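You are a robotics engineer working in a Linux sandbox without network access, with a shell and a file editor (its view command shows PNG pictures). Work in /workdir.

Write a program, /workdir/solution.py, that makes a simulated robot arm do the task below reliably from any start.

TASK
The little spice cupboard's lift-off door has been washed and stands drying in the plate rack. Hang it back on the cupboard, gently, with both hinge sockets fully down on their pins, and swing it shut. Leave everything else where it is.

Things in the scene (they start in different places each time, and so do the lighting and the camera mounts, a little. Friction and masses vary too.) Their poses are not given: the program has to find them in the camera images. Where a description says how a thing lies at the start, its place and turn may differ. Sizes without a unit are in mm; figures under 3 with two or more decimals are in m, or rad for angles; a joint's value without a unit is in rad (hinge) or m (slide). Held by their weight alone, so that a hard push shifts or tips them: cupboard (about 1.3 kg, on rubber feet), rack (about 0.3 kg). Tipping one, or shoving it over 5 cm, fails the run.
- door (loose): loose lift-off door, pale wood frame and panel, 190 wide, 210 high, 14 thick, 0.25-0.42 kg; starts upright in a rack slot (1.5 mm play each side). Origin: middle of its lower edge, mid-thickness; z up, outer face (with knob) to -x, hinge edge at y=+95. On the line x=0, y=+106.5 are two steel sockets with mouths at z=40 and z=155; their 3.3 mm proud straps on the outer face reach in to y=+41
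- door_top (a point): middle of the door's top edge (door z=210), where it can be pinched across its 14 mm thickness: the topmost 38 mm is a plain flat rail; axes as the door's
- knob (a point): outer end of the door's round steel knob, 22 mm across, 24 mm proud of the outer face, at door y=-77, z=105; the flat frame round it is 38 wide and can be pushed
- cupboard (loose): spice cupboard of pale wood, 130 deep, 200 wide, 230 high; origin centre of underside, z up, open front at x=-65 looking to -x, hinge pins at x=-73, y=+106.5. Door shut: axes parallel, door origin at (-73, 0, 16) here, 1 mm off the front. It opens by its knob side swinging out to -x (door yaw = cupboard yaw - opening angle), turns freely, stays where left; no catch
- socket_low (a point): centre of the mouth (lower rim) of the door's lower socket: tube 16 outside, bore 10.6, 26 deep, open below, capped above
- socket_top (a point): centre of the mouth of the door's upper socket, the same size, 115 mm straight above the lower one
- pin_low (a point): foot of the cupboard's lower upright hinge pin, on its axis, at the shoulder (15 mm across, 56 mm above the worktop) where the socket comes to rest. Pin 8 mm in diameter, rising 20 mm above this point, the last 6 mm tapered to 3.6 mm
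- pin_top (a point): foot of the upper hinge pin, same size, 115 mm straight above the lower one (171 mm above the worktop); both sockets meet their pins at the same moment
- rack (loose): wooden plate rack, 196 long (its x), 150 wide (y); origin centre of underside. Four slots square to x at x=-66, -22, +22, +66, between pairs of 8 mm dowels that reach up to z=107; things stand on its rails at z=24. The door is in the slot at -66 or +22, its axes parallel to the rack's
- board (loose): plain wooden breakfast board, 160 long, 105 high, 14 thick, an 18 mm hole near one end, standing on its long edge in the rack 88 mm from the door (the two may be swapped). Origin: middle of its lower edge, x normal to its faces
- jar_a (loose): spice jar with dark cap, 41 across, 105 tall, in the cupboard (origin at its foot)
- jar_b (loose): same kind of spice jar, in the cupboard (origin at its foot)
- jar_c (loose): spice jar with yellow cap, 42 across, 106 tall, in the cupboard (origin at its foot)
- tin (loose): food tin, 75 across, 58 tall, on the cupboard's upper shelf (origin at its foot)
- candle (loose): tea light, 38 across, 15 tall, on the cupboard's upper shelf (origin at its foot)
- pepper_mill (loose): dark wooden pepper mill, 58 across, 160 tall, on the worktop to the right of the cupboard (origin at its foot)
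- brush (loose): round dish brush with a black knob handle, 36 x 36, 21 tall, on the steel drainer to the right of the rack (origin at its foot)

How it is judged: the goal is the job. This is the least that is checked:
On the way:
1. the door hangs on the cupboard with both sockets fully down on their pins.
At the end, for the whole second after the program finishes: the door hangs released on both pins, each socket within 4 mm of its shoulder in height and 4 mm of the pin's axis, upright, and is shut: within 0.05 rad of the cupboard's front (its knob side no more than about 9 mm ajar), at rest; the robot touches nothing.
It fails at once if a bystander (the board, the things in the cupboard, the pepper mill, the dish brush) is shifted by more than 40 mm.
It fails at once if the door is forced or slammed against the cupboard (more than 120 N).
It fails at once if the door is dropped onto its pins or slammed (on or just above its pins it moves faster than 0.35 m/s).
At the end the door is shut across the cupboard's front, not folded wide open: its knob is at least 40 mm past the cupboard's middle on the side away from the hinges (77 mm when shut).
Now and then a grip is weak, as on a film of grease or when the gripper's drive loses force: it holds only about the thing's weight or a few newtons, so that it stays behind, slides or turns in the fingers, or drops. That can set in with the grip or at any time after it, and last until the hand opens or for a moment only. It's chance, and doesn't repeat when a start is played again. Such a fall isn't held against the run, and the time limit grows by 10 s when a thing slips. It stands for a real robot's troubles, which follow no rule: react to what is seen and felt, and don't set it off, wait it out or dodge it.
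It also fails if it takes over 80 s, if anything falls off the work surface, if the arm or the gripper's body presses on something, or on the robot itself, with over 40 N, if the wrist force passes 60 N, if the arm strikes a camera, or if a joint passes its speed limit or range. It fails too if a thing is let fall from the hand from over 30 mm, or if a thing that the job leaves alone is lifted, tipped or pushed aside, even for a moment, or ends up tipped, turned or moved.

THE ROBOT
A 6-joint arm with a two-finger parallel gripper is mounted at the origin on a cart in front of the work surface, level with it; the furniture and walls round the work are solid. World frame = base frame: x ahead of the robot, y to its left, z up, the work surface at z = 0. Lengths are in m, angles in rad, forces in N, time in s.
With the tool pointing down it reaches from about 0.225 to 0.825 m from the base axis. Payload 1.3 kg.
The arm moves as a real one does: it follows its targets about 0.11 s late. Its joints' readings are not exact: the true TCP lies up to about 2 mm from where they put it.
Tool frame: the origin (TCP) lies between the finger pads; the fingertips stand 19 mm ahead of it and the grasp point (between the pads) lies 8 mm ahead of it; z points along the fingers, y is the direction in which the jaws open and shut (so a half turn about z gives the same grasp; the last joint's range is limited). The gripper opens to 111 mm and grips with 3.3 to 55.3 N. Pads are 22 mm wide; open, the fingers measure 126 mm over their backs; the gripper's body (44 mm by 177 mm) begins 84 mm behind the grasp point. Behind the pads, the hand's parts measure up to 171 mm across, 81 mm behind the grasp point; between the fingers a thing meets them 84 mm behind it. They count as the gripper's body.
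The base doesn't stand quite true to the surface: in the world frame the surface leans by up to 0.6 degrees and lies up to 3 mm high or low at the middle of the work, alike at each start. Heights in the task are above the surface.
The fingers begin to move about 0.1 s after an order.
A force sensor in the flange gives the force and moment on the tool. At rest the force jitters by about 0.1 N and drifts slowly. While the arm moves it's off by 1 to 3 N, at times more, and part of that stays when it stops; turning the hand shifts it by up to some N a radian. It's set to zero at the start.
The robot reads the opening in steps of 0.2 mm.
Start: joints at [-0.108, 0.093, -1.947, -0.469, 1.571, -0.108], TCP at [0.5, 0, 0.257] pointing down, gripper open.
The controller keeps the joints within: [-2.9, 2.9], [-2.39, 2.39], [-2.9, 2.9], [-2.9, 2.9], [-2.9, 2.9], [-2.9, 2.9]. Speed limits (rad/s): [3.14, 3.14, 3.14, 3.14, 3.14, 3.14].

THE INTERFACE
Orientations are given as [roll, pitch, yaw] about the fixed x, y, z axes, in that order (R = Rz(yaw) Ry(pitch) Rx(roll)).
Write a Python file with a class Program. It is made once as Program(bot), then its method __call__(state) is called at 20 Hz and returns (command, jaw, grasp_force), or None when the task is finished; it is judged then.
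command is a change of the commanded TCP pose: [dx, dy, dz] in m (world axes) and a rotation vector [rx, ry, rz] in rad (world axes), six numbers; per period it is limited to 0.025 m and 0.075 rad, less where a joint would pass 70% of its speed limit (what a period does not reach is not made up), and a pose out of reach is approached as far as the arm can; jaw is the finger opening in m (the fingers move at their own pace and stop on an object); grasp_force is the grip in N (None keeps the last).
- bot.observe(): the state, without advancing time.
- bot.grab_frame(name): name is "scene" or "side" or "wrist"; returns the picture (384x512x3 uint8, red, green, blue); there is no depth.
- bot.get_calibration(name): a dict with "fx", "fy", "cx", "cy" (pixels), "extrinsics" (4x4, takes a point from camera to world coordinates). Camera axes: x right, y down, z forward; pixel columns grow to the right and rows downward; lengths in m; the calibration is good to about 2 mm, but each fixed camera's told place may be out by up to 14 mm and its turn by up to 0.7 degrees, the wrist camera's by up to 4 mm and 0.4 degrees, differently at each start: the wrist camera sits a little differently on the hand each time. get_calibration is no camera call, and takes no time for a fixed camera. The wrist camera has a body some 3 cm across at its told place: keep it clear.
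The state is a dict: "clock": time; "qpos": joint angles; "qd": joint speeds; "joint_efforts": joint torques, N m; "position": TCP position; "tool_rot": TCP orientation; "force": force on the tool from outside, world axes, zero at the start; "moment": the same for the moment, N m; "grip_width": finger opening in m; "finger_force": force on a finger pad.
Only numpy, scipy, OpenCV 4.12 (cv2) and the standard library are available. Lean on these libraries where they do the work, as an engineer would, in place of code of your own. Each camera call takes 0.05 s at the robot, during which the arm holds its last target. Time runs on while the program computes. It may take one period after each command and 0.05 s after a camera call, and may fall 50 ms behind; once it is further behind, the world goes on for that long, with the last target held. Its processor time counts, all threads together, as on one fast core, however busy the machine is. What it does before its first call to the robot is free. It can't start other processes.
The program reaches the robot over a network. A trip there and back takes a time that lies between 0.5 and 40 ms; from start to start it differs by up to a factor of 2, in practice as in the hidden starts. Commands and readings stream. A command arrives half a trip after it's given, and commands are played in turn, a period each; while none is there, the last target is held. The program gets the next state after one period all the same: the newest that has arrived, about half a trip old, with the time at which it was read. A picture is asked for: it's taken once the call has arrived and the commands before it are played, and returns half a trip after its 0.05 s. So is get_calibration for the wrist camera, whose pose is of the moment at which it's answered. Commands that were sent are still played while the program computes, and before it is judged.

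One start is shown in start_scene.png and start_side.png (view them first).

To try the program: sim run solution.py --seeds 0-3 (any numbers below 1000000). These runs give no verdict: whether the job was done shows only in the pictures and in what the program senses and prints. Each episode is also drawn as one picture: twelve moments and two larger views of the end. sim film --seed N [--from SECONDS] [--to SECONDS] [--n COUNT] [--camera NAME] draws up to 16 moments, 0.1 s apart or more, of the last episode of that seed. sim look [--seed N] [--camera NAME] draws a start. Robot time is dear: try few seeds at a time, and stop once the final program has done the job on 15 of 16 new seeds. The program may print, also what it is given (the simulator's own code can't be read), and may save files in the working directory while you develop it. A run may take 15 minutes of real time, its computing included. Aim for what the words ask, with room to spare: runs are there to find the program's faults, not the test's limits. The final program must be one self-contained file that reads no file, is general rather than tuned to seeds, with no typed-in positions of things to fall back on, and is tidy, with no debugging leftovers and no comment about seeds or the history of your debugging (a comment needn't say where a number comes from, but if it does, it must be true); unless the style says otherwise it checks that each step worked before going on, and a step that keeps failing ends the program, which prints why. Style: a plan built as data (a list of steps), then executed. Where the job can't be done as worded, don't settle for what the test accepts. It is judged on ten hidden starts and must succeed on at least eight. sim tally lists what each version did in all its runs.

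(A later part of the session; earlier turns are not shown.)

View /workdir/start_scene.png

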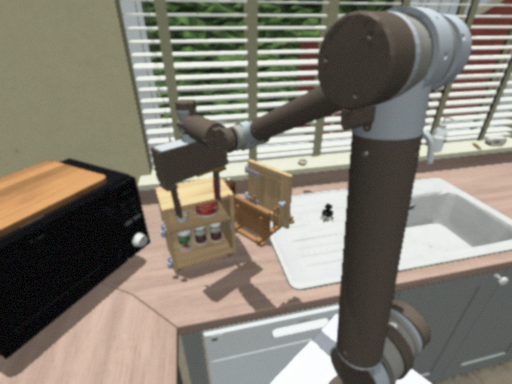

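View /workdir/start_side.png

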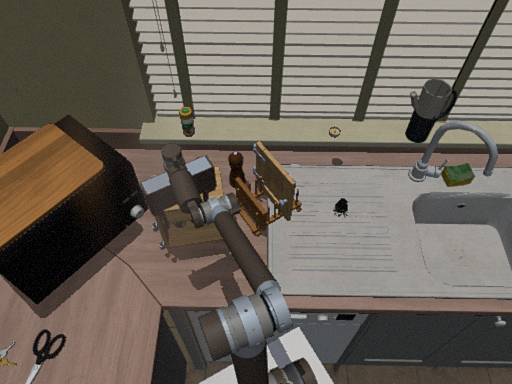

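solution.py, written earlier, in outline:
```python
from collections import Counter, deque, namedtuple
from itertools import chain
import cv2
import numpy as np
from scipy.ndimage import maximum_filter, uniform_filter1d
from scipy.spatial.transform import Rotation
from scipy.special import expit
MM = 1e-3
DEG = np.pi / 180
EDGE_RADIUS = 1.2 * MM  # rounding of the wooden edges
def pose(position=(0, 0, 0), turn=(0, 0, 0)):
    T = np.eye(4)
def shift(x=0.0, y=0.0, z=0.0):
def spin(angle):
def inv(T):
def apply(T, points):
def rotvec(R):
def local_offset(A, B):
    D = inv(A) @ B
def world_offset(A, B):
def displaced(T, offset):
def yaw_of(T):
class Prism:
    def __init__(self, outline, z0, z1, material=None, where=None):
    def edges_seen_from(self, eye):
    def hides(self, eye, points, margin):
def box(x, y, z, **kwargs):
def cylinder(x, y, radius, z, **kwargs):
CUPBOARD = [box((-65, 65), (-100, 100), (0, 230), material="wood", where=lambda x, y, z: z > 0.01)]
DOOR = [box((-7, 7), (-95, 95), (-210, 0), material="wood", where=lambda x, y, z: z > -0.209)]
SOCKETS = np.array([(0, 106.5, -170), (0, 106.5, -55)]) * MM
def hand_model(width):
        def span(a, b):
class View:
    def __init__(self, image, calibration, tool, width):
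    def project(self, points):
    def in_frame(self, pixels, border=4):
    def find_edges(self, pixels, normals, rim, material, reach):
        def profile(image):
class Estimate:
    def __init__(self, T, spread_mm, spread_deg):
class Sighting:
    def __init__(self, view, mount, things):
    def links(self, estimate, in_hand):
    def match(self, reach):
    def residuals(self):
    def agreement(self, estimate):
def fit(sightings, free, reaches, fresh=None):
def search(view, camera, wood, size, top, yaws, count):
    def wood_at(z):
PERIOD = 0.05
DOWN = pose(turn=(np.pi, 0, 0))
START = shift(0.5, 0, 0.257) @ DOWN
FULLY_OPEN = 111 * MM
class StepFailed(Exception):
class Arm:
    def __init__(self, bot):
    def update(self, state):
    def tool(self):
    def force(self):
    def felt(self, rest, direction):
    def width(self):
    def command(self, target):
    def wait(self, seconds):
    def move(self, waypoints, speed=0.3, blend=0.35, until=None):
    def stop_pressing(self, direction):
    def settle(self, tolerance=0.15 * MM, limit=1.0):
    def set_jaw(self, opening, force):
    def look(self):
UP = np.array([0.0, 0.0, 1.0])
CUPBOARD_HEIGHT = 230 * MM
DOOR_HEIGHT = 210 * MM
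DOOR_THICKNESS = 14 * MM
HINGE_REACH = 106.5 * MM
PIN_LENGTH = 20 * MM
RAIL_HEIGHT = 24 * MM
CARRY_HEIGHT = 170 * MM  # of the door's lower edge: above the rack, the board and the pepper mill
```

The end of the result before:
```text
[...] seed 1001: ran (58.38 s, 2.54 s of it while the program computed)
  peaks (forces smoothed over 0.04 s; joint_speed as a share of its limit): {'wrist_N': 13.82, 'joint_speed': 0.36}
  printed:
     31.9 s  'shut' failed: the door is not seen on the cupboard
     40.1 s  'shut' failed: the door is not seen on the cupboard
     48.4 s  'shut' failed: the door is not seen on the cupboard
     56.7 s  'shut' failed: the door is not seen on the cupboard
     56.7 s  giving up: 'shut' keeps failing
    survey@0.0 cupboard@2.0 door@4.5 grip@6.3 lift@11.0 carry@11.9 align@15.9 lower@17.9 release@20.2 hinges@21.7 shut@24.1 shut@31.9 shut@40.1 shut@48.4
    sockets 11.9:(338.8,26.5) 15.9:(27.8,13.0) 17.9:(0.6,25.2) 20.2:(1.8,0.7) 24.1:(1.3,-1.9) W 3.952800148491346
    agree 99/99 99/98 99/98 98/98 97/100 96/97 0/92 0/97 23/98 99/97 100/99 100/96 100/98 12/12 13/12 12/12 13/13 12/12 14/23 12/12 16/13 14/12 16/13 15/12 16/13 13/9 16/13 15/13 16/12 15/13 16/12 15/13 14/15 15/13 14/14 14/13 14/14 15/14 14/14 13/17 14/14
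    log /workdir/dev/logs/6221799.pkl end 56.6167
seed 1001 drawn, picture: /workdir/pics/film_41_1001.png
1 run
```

```bash
cd /workdir; python3 dev/show.py 6221799 v 0 3 4 8 9 10 12 13 | head -15; python3 dev/show.py 6221799 s 12 17 2 | cut -c1-130;  python3 dev/show.py 6221799 s 24.5 31 3 | cut -c1-130; sim film --seed 1001 --from 12 --to 31 --n 16 --camera side
```

View /workdir/dev/t.png

```text
0 2.0 agree [1.00 1.00] arm [ 0.00  0.00  0.00  0.00  0.00 -0.00] door [ 6.01  2.62 -3.49  0.09  0.45  1.31]
1 2.0 agree [0.99 0.98 1.00] arm [-0.25  0.04 -0.09  0.00  0.04  0.00] door [ 1.21  1.67  0.69 -0.25  0.22  0.95]
2 2.0 agree [1.00 0.99 1.00] arm [ 0.13  0.00 -0.38  0.01  0.08  0.00] door [ 0.01  0.69  0.43 -0.15  0.18 -0.10]
3 4.5 agree [0.99 0.99 1.00] arm [ 0.11 -0.09  0.13 -0.02  0.03  0.01] door [ 0.52  0.78  0.62 -0.25  0.22 -0.19]
4 6.3 agree [0.97 1.00 1.00] arm [-0.09  0.76  0.51  0.01  0.04  0.00] door [-0.15  0.67  1.07 -0.30  0.22 -0.22]
5 7.7 agree [0.96 0.98 0.75] arm [0.20 0.66 0.42 0.03 0.01 0.01] door [-0.32  0.54  0.92 -0.32  0.20 -0.19]
6 10.0 agree [0.00 0.92 0.15] arm [-0.03  0.06  0.47  0.01  0.02  0.01] door [-0.23  0.11  0.47 -0.05 -0.07  0.08]
7 11.0 agree [0.00 0.97 0.00] arm [ 0.00 -0.00  0.00  0.00 -0.00  0.00] door [-0.01  0.01  0.32 -0.36  0.40  0.02]
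8 11.9 agree [0.24 0.98 0.00] arm [ 0.11 -0.01 -0.00  0.00  0.01  0.01] door [-0.07  0.07  0.18 -0.21  0.22 -0.06]
9 15.9 agree [0.99 0.97 0.00] arm [ 2.01 -0.33  0.53 -0.04 -0.04 -0.10] door [-0.01  0.06 -0.06 -0.13 -0.03 -0.07]
10 17.9 agree [1.00 1.00 0.00] arm [ 2.17 -0.57 -0.09 -0.03 -0.00 -0.09] door [ 0.01 -0.03 -0.00  0.01  0.16  0.02]
11 20.2 agree [1.00 0.97 0.00] arm [ 1.90 -0.60 -0.04 -0.06 -0.03 -0.06] door [ 1.34 -2.16 -0.16  0.45  0.44  0.81]
12 24.1 agree [1.00 0.98 0.00] arm [ 0.32 -0.40 -0.26  0.01 -0.02 -0.07] door [ 1.74  0.21 -1.34 -0.28  0.01  1.08]
13 31.9 agree [0.13 0.13 0.00] arm [-3.75 -1.90 -0.14  0.07 -0.14 -0.01] door [-4.47 -9.90 -1.59 -0.67 -0.47  3.06]
14 31.9 agree [0.13 0.13 0.00] arm [-3.83 -1.83 -0.11  0.07 -0.14  0.00] door [ 2.31 -9.94 -1.07 -0.58 -0.38  6.15]
12.03 [ 431.9 -342.1  218.8] e [-0.2  0.1 -5.6] [0.1 1.3 0.2] F [ 1.3 -1.0 -4.6] w12.9 ff50.0
12.13 [ 432.0 -342.1  229.1] e [ -0.7   0.3 -13.9] [ 1.1  2.9 -0.0] F [ 0.6 -0.9 -5.3] w12.9 ff50.0
12.23 [ 432.1 -342.2  244.6] e [ -0.7   0.3 -22.1] [1.1 2.5 0.1] F [ 1.1 -1.9 -5.3] w12.9 ff50.0
12.33 [ 432.2 -342.2  262.6] e [ -0.5   0.3 -27.5] [1.3 0.9 0.8] F [ 0.9 -0.8 -4.8] w12.9 ff50.0
12.43 [ 432.4 -342.2  280.5] e [  0.4   1.0 -28.9] [ 3.1 -2.3  1.9] F [ 1.6 -0.9 -4.4] w12.9 ff50.0
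12.53 [ 432.5 -342.3  298.5] e [  0.4   0.6 -28.5] [ 0.6 -2.3  2.4] F [ 1.0 -0.9 -4.5] w12.9 ff50.0
12.63 [ 432.7 -342.2  315.9] e [  0.4   0.7 -27.9] [ 1.0 -2.5 -0.3] F [ 0.8  0.2 -4.5] w12.9 ff50.0
12.73 [ 432.9 -341.5  328.9] e [  0.3  -0.0 -23.0] [  1.3  -2.2 -25.4] F [ 1.0 -1.2 -4.4] w12.9 ff50.0
12.83 [ 433.2 -340.1  336.7] e [  0.4  -1.3 -14.5] [  0.9  -3.2 -63.8] F [ 0.6 -0.3 -3.3] w12.9 ff50.0
12.93 [ 433.5 -338.0  339.3] e [ 0.4 -2.4 -5.8] [   1.7   -3.4 -105.4] F [ 1.4 -0.9 -3.5] w12.9 ff50.0
13.03 [ 433.9 -335.4  339.3] e [ 0.3 -3.1  0.1] [   3.1   -3.1 -135.1] F [ 0.7 -0.4 -4.4] w12.9 ff50.0
13.13 [ 434.3 -332.9  339.3] e [ 0.3 -3.3  1.8] [   3.9   -1.9 -144.0] F [ 1.0  0.8 -5.0] w12.9 ff50.0
13.23 [ 434.6 -330.4  339.3] e [ 0.9 -3.9  4.1] [   2.7   -3.7 -145.4] F [ 0.3 -0.6 -4.2] w12.9 ff50.0
13.33 [ 435.0 -327.9  339.3] e [ 1.4 -4.3  5.9] [   1.3   -5.6 -144.9] F [ 0.1 -0.2 -4.9] w12.9 ff50.0
13.43 [ 436.4 -323.4  339.3] e [ 0.4 -6.3  6.1] [   1.0   -5.7 -144.2] F [ 0.1 -0.2 -3.8] w12.9 ff50.0
13.53 [ 440.7 -313.4  339.3] e [ -3.4 -13.4   6.0] [  -0.6   -5.4 -144.0] F [-1.2 -0.8 -3.8] w12.9 ff50.0
13.63 [ 447.9 -298.1  339.2] e [ -8.3 -22.5   6.0] [  -2.7   -5.5 -144.9] F [-0.2 -1.0 -4.3] w12.9 ff50.0
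13.73 [ 457.9 -277.7  339.2] e [-13.0 -31.2   6.1] [  -4.2   -5.8 -145.2] F [-1.5 -1.6 -4.0] w12.9 ff50.0
13.83 [ 468.3 -256.2  339.1] e [-15.3 -35.6   6.1] [  -5.2   -5.9 -145.2] F [-2.1 -0.9 -3.4] w12.9 ff50.0
13.93 [ 478.8 -234.7  339.1] e [-15.3 -35.8   6.2] [  -3.6   -7.2 -144.1] F [-0.0 -0.7 -4.2] w12.9 ff50.0
14.03 [ 489.3 -213.2  339.0] e [-15.2 -35.7   6.3] [  -3.6   -7.3 -143.6] F [-1.5  0.1 -4.0] w12.9 ff50.0
14.13 [ 499.8 -191.7  338.9] e [-15.1 -35.5   6.4] [  -3.2   -7.8 -143.3] F [-0.6  0.6 -5.0] w12.9 ff50.0
14.23 [ 508.5 -174.1  333.6] e [-14.2 -31.2  11.6] [  -3.0   -8.1 -124.2] F [-1.4 -1.6 -4.4] w12.9 ff50.0
14.33 [ 515.0 -161.7  321.3] e [-11.3 -21.8  24.3] [ -3.9 -11.7 -84.8] F [-2.1 -0.9 -4.5] w12.9 ff50.0
14.43 [ 519.1 -154.6  302.0] e [-4.3 -8.6 40.8] [ -2.4 -26.0 -33.6] F [-1.7  0.0 -2.1] w12.9 ff50.0
14.53 [ 521.6 -151.4  277.3] e [-1.3 -0.3 49.2] [  4.1 -24.1  12.4] F [-3.2 -0.9 -4.3] w12.9 ff50.0
14.63 [ 524.0 -148.3  252.6] e [-0.4 -0.1 52.2] [ -2.2 -21.3  22.9] F [-2.0 -0.3 -3.1] w12.9 ff50.0
14.73 [ 526.3 -145.2  229.1] e [-0.3 -0.1 50.7] [ -2.2 -18.1  17.4] F [-3.8 -0.3 -4.9] w12.9 ff50.0
14.83 [ 528.0 -143.0  211.9] e [ 0.5  0.7 42.8] [ -1.5 -16.2  10.5] F [-2.6 -0.1 -4.6] w12.9 ff50.0
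14.93 [ 529.0 -141.7  201.8] e [ 1.7  2.6 31.3] [  2.0 -14.8  10.6] F [-3.1 -1.2 -5.5] w12.9 ff50.0
15.03 [ 529.3 -141.3  198.7] e [ 3.2  4.8 19.6] [  5.9 -15.9  10.6] F [-2.8  0.0 -4.6] w12.9 ff50.0
15.13 [ 529.3 -141.3  198.7] e [ 4.2  6.2 11.4] [  8.9 -17.2   9.7] F [-2.3  0.3 -4.4] w12.9 ff50.0
15.23 [ 529.3 -141.3  198.7] e [3.0 4.3 6.8] [  1.9 -10.8   8.1] F [-2.5 -0.3 -4.5] w12.9 ff50.0
15.33 [ 529.3 -141.3  198.7] e [2.5 3.7 4.6] [-0.9 -7.6  8.2] F [-2.2 -0.2 -4.1] w12.9 ff50.0
15.43 [ 529.3 -141.3  198.7] e [1.9 2.9 3.1] [ 0.2 -5.4  5.9] F [-2.2 -0.6 -4.2] w12.9 ff50.0
15.53 [ 529.3 -141.3  198.7] e [0.8 1.2 1.8] [-2.6 -1.7  3.6] F [-2.0 -0.8 -4.1] w12.9 ff50.0
15.63 [ 529.3 -141.3  198.7] e [-0.0 -0.8  1.2] [-8.0  1.5  1.7] F [-2.3 -1.1 -3.8] w12.9 ff50.0
15.73 [ 529.3 -141.3  198.7] e [-0.4 -1.4  0.8] [-7.3  2.1  0.4] F [-2.2 -0.8 -4.1] w12.9 ff50.0
15.97 [ 529.3 -141.3  200.4] e [-0.6 -1.7 -1.1] [-7.2  2.7 -0.2] F [-2.0 -0.7 -3.8] w12.9 ff50.0
16.07 [ 529.3 -141.3  205.0] e [-0.6 -1.7 -5.7] [-7.2  2.6 -0.5] F [-2.1 -0.7 -4.1] w12.9 ff50.0
16.17 [ 529.3 -141.3  210.0] e [ -1.3  -0.8 -11.3] [-2.6  6.4 -0.5] F [-2.0 -1.0 -4.3] w12.9 ff50.0
16.27 [ 531.6 -141.9  212.5] e [ -6.4   1.2 -14.6] [ 3.6 19.2 -0.3] F [-2.8 -0.8 -5.5] w12.9 ff50.0
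16.37 [ 536.4 -143.0  212.5] e [-7.8  1.3 -6.3] [ 0.2  8.8 -0.3] F [-2.2 -0.5 -3.3] w12.9 ff50.0
16.47 [ 541.2 -144.2  212.4] e [-8.7  1.6 -1.1] [ 0.4  2.8 -1.1] F [-2.7 -0.9 -4.9] w12.9 ff50.0
16.57 [ 546.1 -145.4  212.3] e [-8.5  2.1  3.2] [ 1.3 -5.6 -1.6] F [-3.3 -0.8 -4.6] w12.9 ff50.0
16.67 [ 550.9 -146.6  212.1] e [-7.8  1.7  4.3] [ 2.3 -8.3 -2.5] F [-2.8  0.1 -4.3] w12.9 ff50.0
16.77 [ 555.1 -147.6  212.8] e [-7.8  1.0  1.7] [ 2.5 -3.8 -3.3] F [-2.7 -0.4 -4.8] w12.9 ff50.0
16.87 [ 556.1 -147.8  216.6] e [-4.1 -0.3 -2.9] [-0.4 -1.4 -2.4] F [-2.5 -0.8 -4.7] w12.9 ff50.0
16.97 [ 556.1 -147.8  216.3] e [-1.5 -0.8 -1.5] [-1.3  1.1 -1.5] F [-2.6 -0.7 -4.8] w12.9 ff50.0
24.50 [ 510.5 -172.1  283.0] e [21.3 11.2 14.0] [  6.1  10.9 141.4] F [ 0.9 -0.4 -0.1] w0.4 ff0.0
24.65 [ 492.3 -180.1  268.1] e [21.1 11.4 15.3] [  6.6  11.9 140.8] F [ 1.7 -0.3 -0.9] w0.4 ff0.0
24.80 [ 482.1 -184.6  249.9] e [13.2  8.6 21.0] [ 4.0  3.7 90.0] F [ 2.1 -0.1 -0.1] w0.4 ff0.0
24.95 [ 480.0 -185.5  228.2] e [ 5.5  6.8 27.4] [  7.6 -10.0  36.0] F [ 1.6 -0.8 -0.7] w0.4 ff0.0
25.10 [ 480.0 -185.5  206.2] e [ 2.5  5.1 28.6] [  6.4 -12.1  14.0] F [ 1.6 -0.5 -0.6] w0.4 ff0.0
25.25 [ 480.0 -185.5  191.4] e [ 2.3  4.9 21.3] [  7.0 -11.2  11.8] F [ 1.2 -1.0 -1.0] w0.4 ff0.0
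25.40 [ 480.0 -185.5  186.2] e [ 2.2  4.9 10.8] [  7.3 -10.4  11.6] F [ 1.6 -1.2 -0.4] w0.4 ff0.0
25.55 [ 480.6 -185.9  186.2] e [0.9 3.6 3.6] [ 3.6 -6.6  7.5] F [ 1.6 -0.6 -0.1] w0.4 ff0.0
25.70 [ 483.6 -188.1  186.1] e [-2.7  4.0  1.5] [ 2.3 -3.0  3.6] F [ 1.4 -0.2 -0.3] w0.4 ff0.0
25.85 [ 489.1 -192.1  186.1] e [-7.3  5.7 -0.4] [ 2.6  0.4 -3.1] F [ 1.2  0.2 -0.8] w0.4 ff0.0
26.00 [ 494.9 -196.8  186.0] e [-7.3  5.4 -0.0] [  0.1   0.8 -20.4] F [ 1.4 -0.8 -0.4] w0.4 ff0.0
26.15 [ 500.6 -201.6  185.9] e [-6.7  5.4  0.2] [ -0.2   0.5 -38.0] F [ 0.9 -0.1 -0.9] w0.4 ff0.0
26.30 [ 506.4 -206.3  185.9] e [-6.6  5.1  0.3] [ -0.4   0.7 -44.1] F [ 0.8  0.3 -0.9] w0.4 ff0.2
26.45 [ 512.5 -210.8  185.8] e [-6.8  4.8  0.3] [ -0.3   0.7 -44.6] F [-0.2 -0.1 -0.0] w0.4 ff0.2
26.60 [ 518.7 -215.0  185.7] e [-7.4  4.8  0.3] [ -0.8   0.8 -44.9] F [-4.8  2.7  2.6] w0.4 ff3.4
26.75 [ 518.7 -215.0  185.7] e [-3.4 -0.5  0.8] [ -7.7   3.4 -16.3] F [-6.3  3.7  4.7] w0.4 ff4.5
26.90 [ 518.7 -215.0  185.7] e [-2.7 -1.5  0.8] [ -8.8   4.1 -10.6] F [-8.4  4.4  5.2] w0.4 ff5.2
27.05 [ 518.7 -215.1  185.7] e [-2.7 -1.5  0.7] [ -7.5   3.6 -12.8] F [-8.4  4.3  5.6] w0.4 ff5.3
27.20 [ 519.3 -215.3  185.7] e [-3.3 -1.2  0.8] [ -7.5   3.6 -15.9] F [-8.9  4.6  5.7] w0.4 ff5.4
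27.35 [ 520.2 -215.7  185.7] e [-3.9 -1.2  0.8] [ -8.4   4.2 -17.8] F [-8.9  4.7  5.6] w0.4 ff5.5
27.50 [ 521.0 -216.1  185.7] e [-3.9 -1.9  0.8] [ -9.2   4.5 -19.1] F [-8.8  4.0  5.7] w0.4 ff5.5
27.65 [ 521.8 -216.4  185.7] e [-4.1 -2.3  0.8] [ -9.6   4.7 -20.1] F [-8.8  3.7  5.9] w0.4 ff5.5
27.80 [ 522.6 -216.8  185.7] e [-4.4 -2.9  0.8] [ -9.5   4.7 -21.1] F [-9.1  3.8  5.7] w0.4 ff5.5
27.95 [ 523.5 -217.1  185.7] e [-4.5 -3.3  0.8] [ -9.4   4.6 -22.0] F [-9.1  3.9  5.7] w0.4 ff5.4
28.10 [ 524.3 -217.5  185.7] e [-4.7 -3.8  0.8] [ -9.4   4.6 -22.9] F [-9.1  3.9  5.7] w0.4 ff5.4
28.25 [ 525.1 -217.8  185.7] e [-4.9 -4.3  0.8] [ -9.3   4.6 -23.8] F [-8.8  3.9  5.5] w0.4 ff5.4
28.40 [ 526.0 -218.2  185.7] e [-5.1 -4.9  0.8] [ -9.3   4.5 -24.7] F [-9.1  3.8  5.6] w0.4 ff5.4
28.55 [ 526.8 -218.5  185.6] e [-5.3 -5.3  0.8] [ -9.2   4.5 -25.6] F [-9.0  3.8  6.0] w0.4 ff5.4
28.70 [ 527.6 -218.9  185.6] e [-5.5 -5.8  0.8] [ -9.2   4.5 -26.5] F [-8.7  3.7  5.8] w0.4 ff5.4
28.85 [ 528.4 -219.2  185.6] e [-5.7 -6.3  0.8] [ -9.1   4.5 -27.4] F [-8.6  4.0  5.6] w0.4 ff5.4
29.00 [ 529.3 -219.6  185.6] e [-5.9 -6.7  0.8] [ -9.8   4.8 -28.3] F [-9.2  3.9  5.8] w0.4 ff5.5
29.15 [ 530.1 -219.9  185.6] e [-6.1 -7.2  0.8] [-10.7   5.2 -29.3] F [-9.3  3.4  6.0] w0.4 ff5.5
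29.30 [ 530.9 -220.3  185.6] e [-6.3 -7.5  0.9] [-11.6   5.7 -30.2] F [-9.6  3.3  6.2] w0.4 ff5.6
29.45 [ 526.3 -219.5  185.6] e [-1.3 -8.9  0.8] [-11.2   5.5 -26.2] F [-9.2  3.4  5.7] w0.4 ff5.4
29.60 [ 526.4 -219.6  185.6] e [-1.7 -8.7  0.7] [ -9.2   3.9 -25.6] F [-7.3  3.2  5.9] w0.4 ff4.6
29.75 [ 528.7 -221.6  185.6] e [-4.0 -6.8  0.7] [ -9.9   3.6 -52.7] F [-7.3  3.1  5.9] w0.4 ff4.6
29.90 [ 533.1 -225.4  185.6] e [-8.4 -3.7  0.7] [-10.5   3.6 -83.8] F [-10.2   4.9   7.8] w0.4 ff5.9
30.05 [ 537.6 -229.3  185.5] e [-10.2  -3.8   0.8] [-12.5   6.2 -92.9] F [-9.6  3.0  6.4] w0.4 ff5.6
30.20 [ 540.9 -232.2  193.8] e [-9.6 -6.0 -7.5] [-14.1   8.2 -79.5] F [-10.0   2.1   6.4] w0.4 ff5.5
30.35 [ 541.6 -232.7  219.4] e [ -8.0  -8.3 -32.2] [ -5.9  21.2 -44.4] F [-7.0  0.5  1.3] w0.4 ff3.6
30.50 [ 541.6 -232.7  248.6] e [ -6.3  -6.7 -43.3] [  4.8  27.8 -25.3] F [-2.6  1.1 -1.9] w0.4 ff1.3
30.65 [ 541.6 -232.7  264.3] e [ -5.4  -7.0 -29.9] [  3.4  25.2 -23.6] F [-1.6  0.4 -2.9] w0.4 ff1.3
30.80 [ 541.6 -231.8  266.0] e [-2.6 -8.2 -8.8] [ -1.7  10.4 -19.5] F [ 0.1 -0.5  0.0] w0.4 ff0.0
30.95 [ 542.6 -217.9  273.9] e [ -4.3 -20.3 -12.5] [ -0.8   4.9 -16.1] F [-0.5 -1.7 -1.3] w0.4 ff0.0
picture: /workdir/pics/part_3_1001.png
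```

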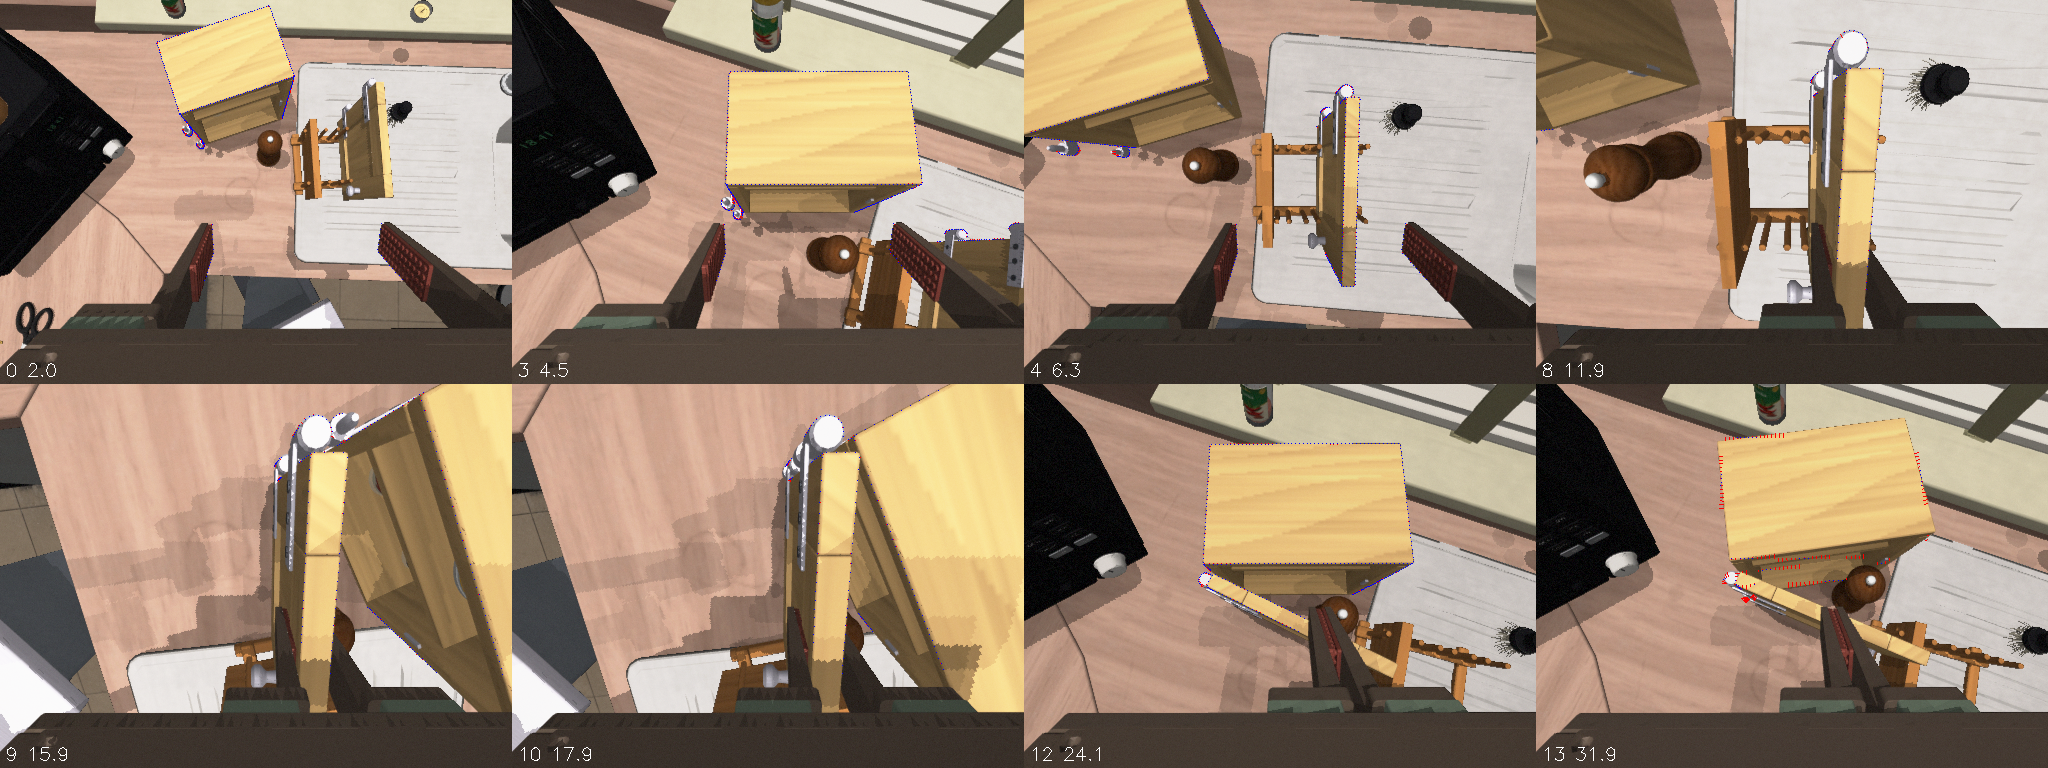

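```bash
cd /workdir; cat > dev/t4.py <<'E'
import sys,pickle; sys.path.insert(0,'.')
from solution import *
np.set_printoptions(precision=1,suppress=True)
L=pickle.load(open('dev/logs/6221799.pkl','rb'))
C=L['sight'][5][1]['things'][0][0]; print(C[:3,3]*1000,yaw_of(C)/DEG)
for i,p in ((0,(271,140)),(3,(333,254)),(4,(170,166)),(8,(60,181)),(12,(317,230))):
    r=L['sight'][i][1]; T=inv(C)@r['arm']@r['mount']; d=T[:3,:3]@np.r_[(np.array(p)-r['K'][1])/r['K'][0],1]
    print(i,(T[:3,3]+d*(.157-T[2,3])/d[2])*1000)
D=L['sight'][5][1]['things'][1][0]; print((inv(C)@D)[:3,3]*1000,yaw_of(inv(C)@D)/DEG)
E
python3 dev/t4.py; time (for s in $(seq 2000 2119); do sim look --seed $s --camera side; done >dev/l1.txt); python3 -c "
import cv2,numpy as np
I=[cv2.imread(l.split()[1])[130:290,130:350] for l in open('dev/l1.txt')]
I=[cv2.putText(cv2.convertScaleAbs(i,alpha=1.4),str(2000+k),(2,155),0,.4,(255,255,255)) for k,i in enumerate(I)]
for n,o in (('t',0),('t2',40),('t3',80)): cv2.imwrite(f'dev/{n}.png',cv2.resize(np.vstack([np.hstack(I[o+i:o+i+8]) for i in range(0,40,8)]),None,fx=1.15,fy=1.15,interpolation=cv2.INTER_CUBIC))"
```

View /workdir/dev/t.png

View /workdir/dev/t2.png

View /workdir/dev/t3.png

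```text
[ 671.9 -177.4   -2.3] -9.642596607357122
0 [-139.4  -38.4  157. ]
3 [-135.5  -38.   157. ]
4 [-136.1  -37.8  157. ]
8 [-135.9  -38.   157. ]
12 [-108.1  -45.4  157. ]
[-211.5 -203.   232.3] -105.5945311393056

real	4m39.182s
user	0m2.716s
sys	0m0.670s
```

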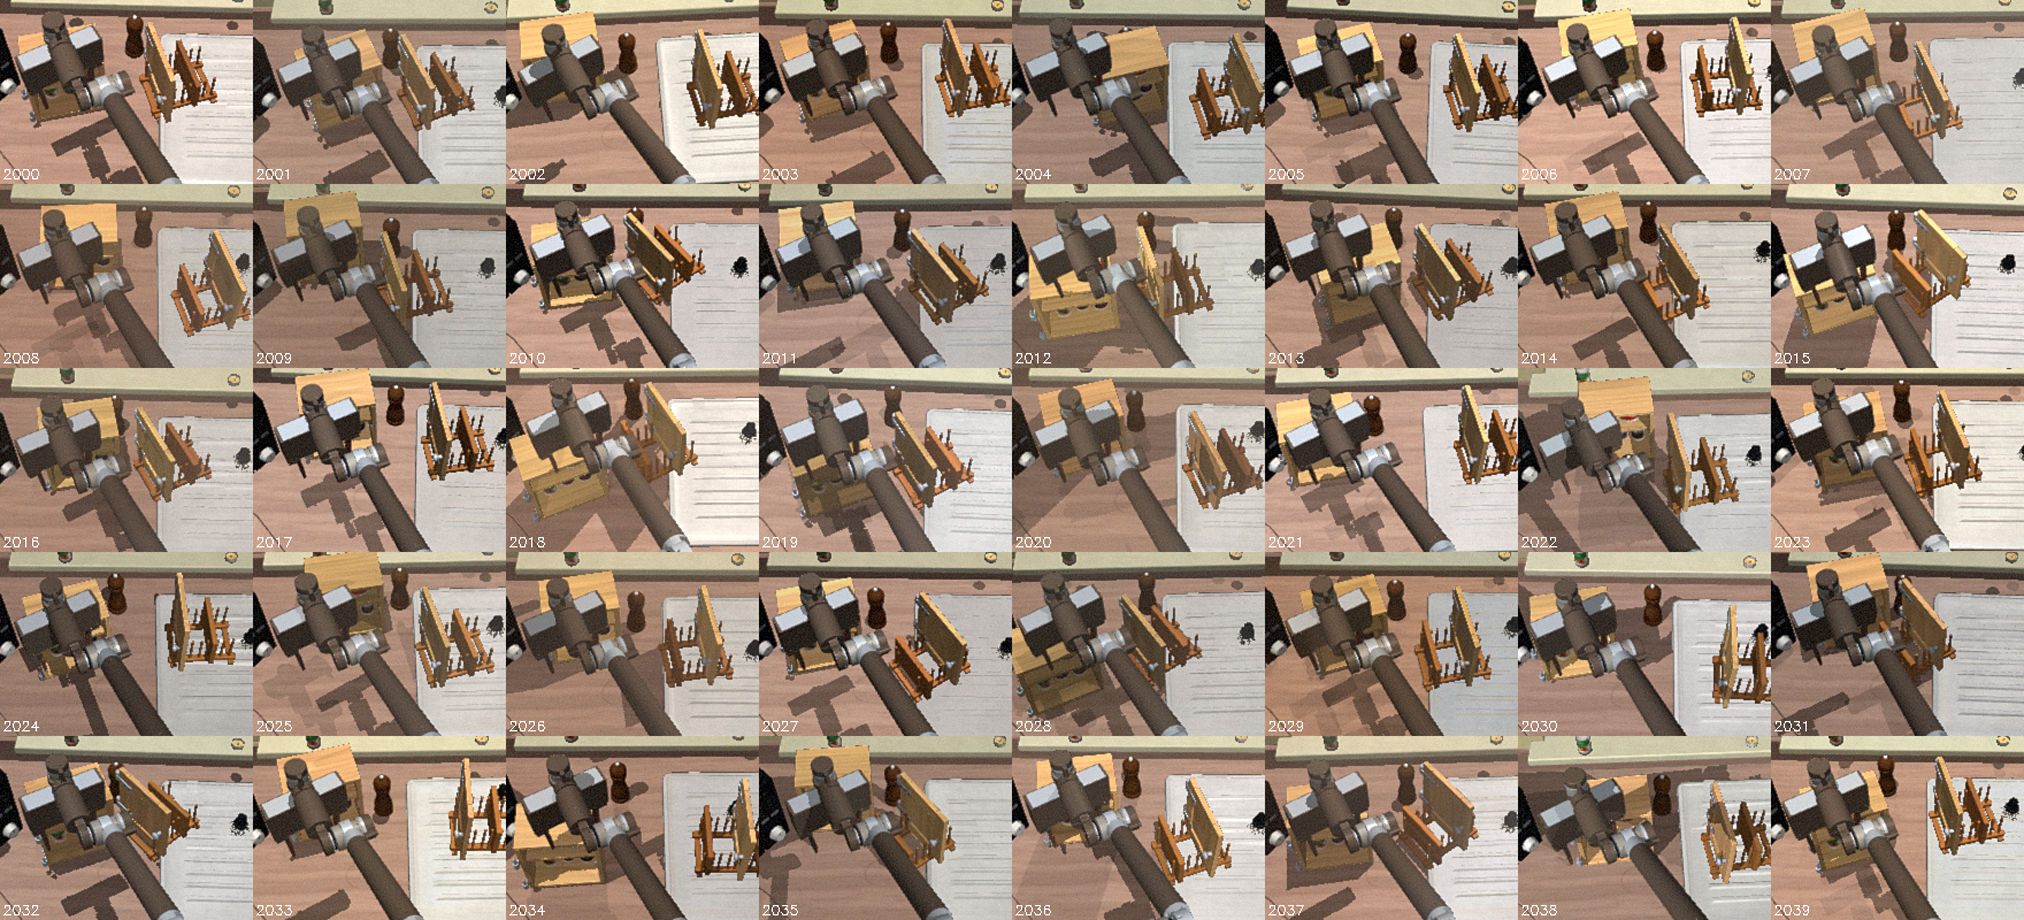

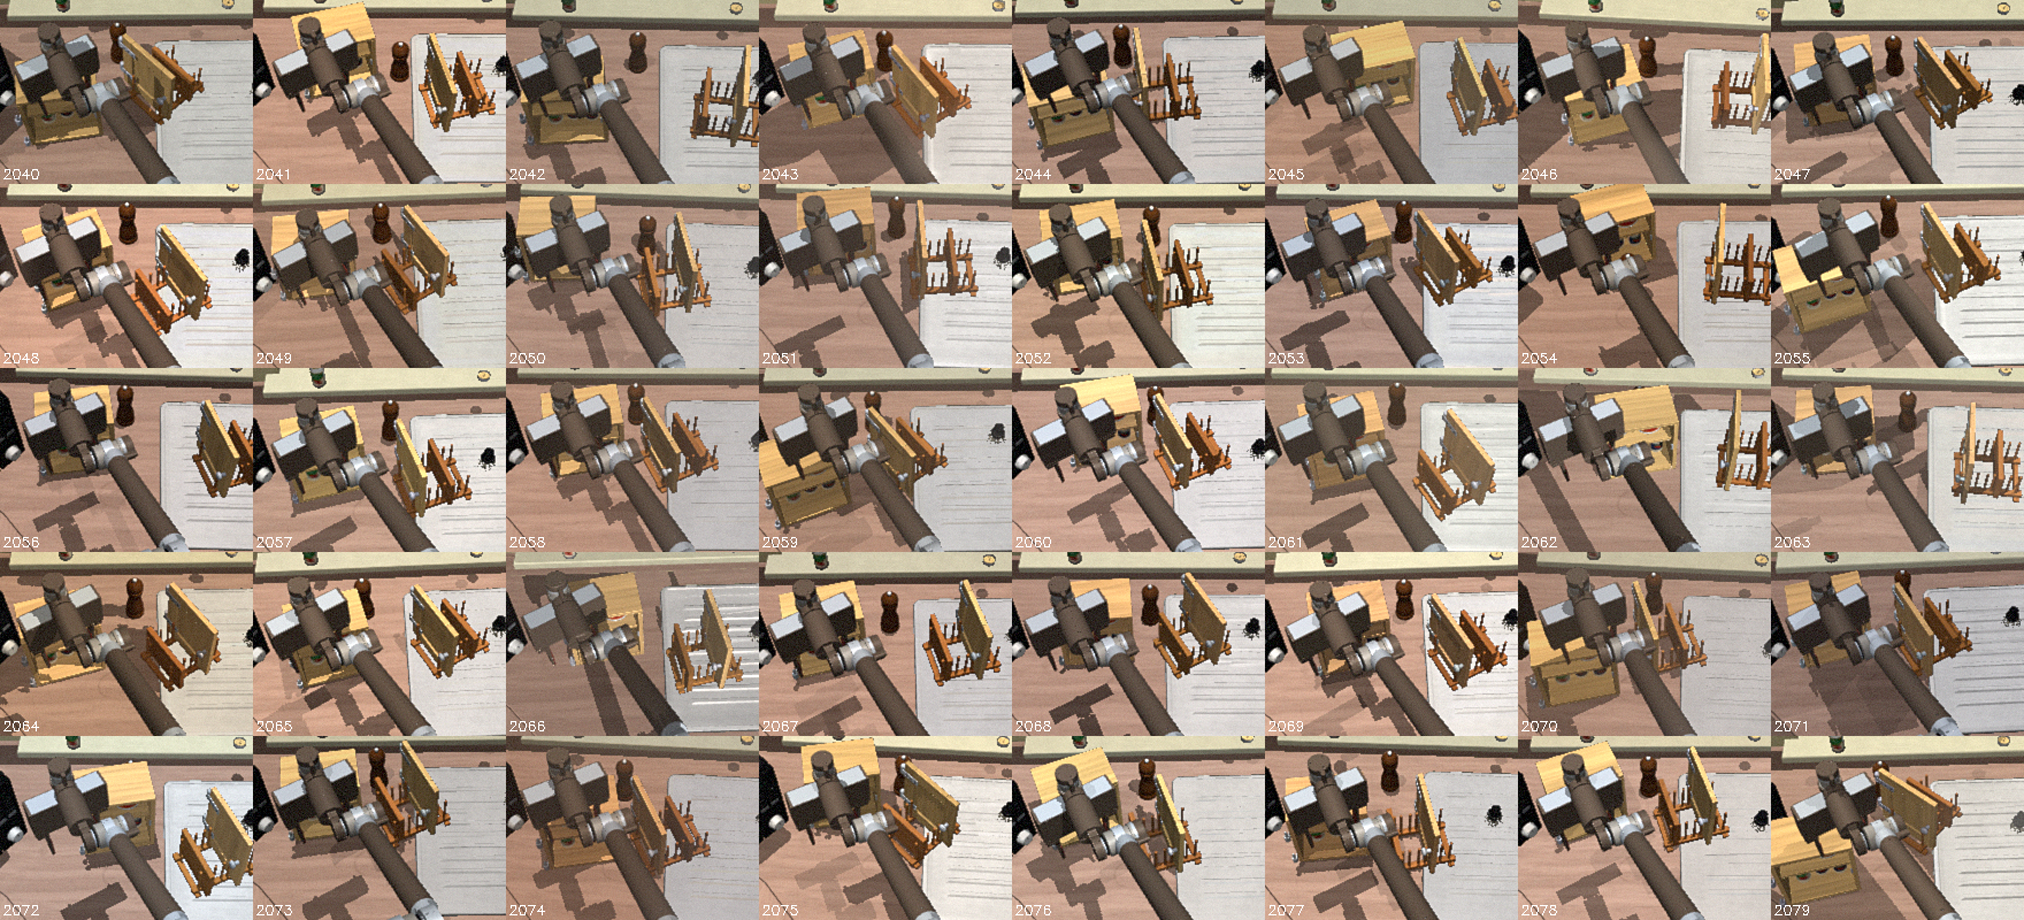

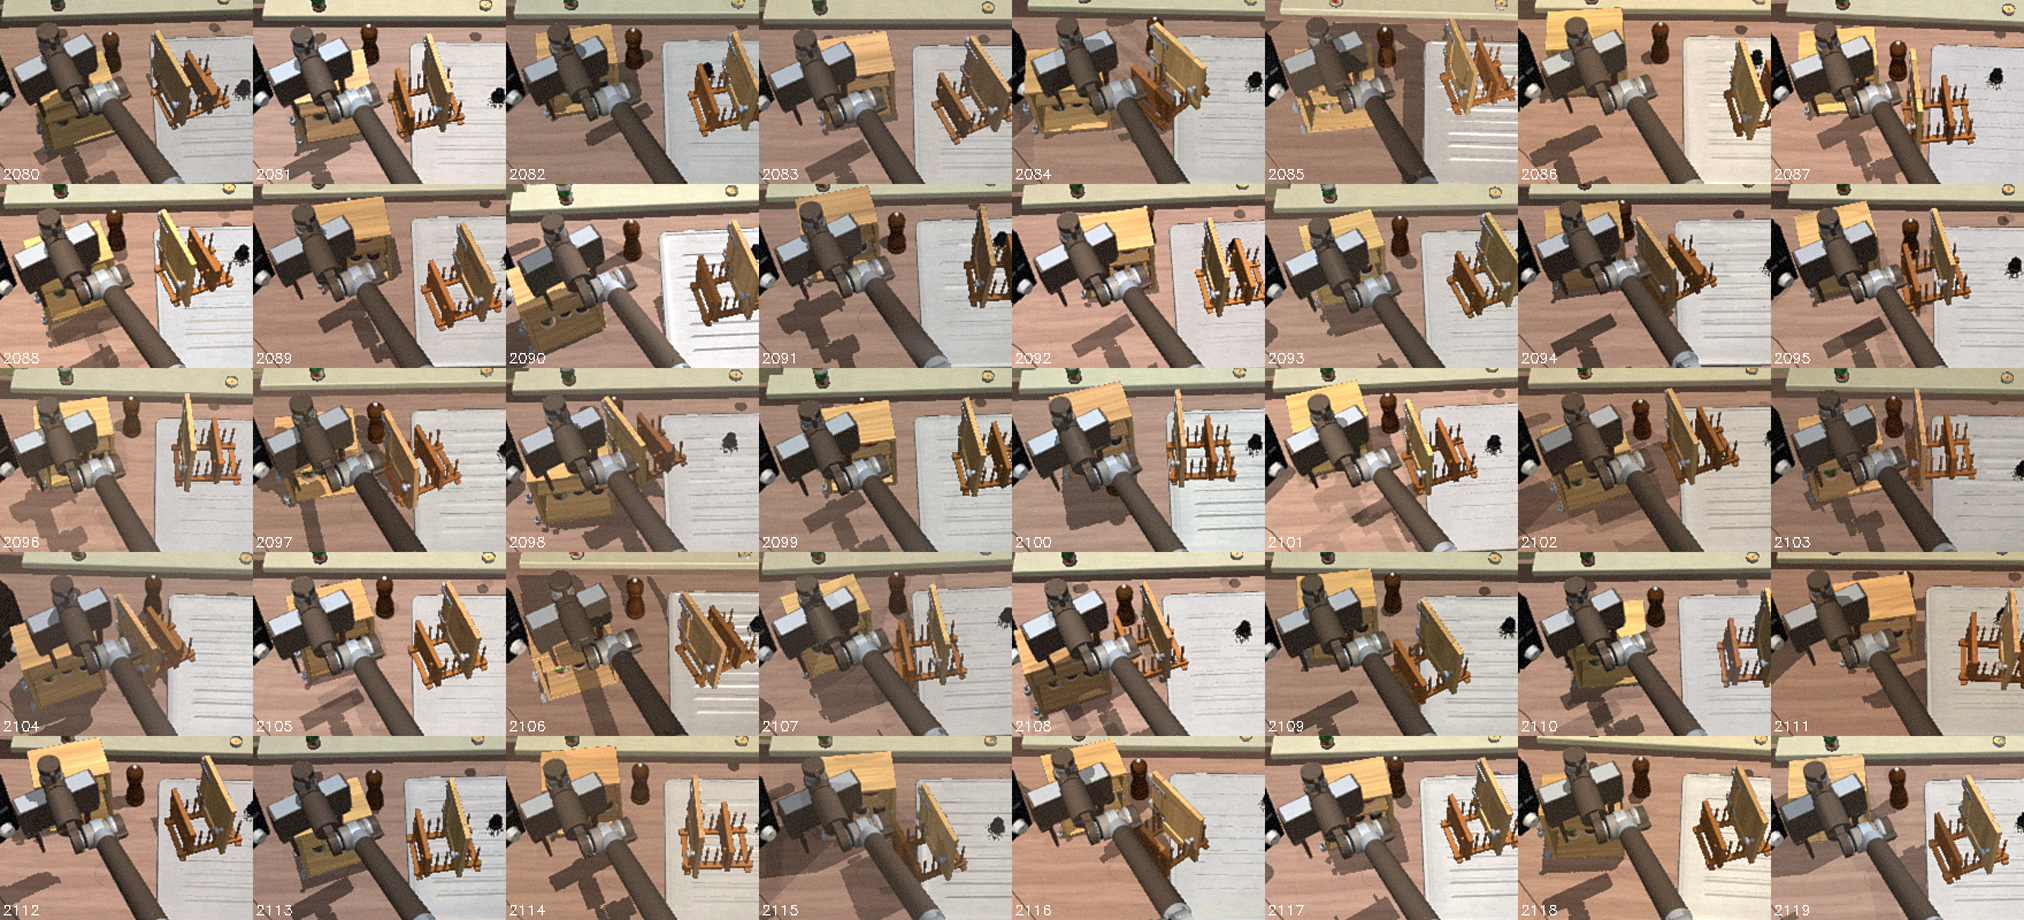

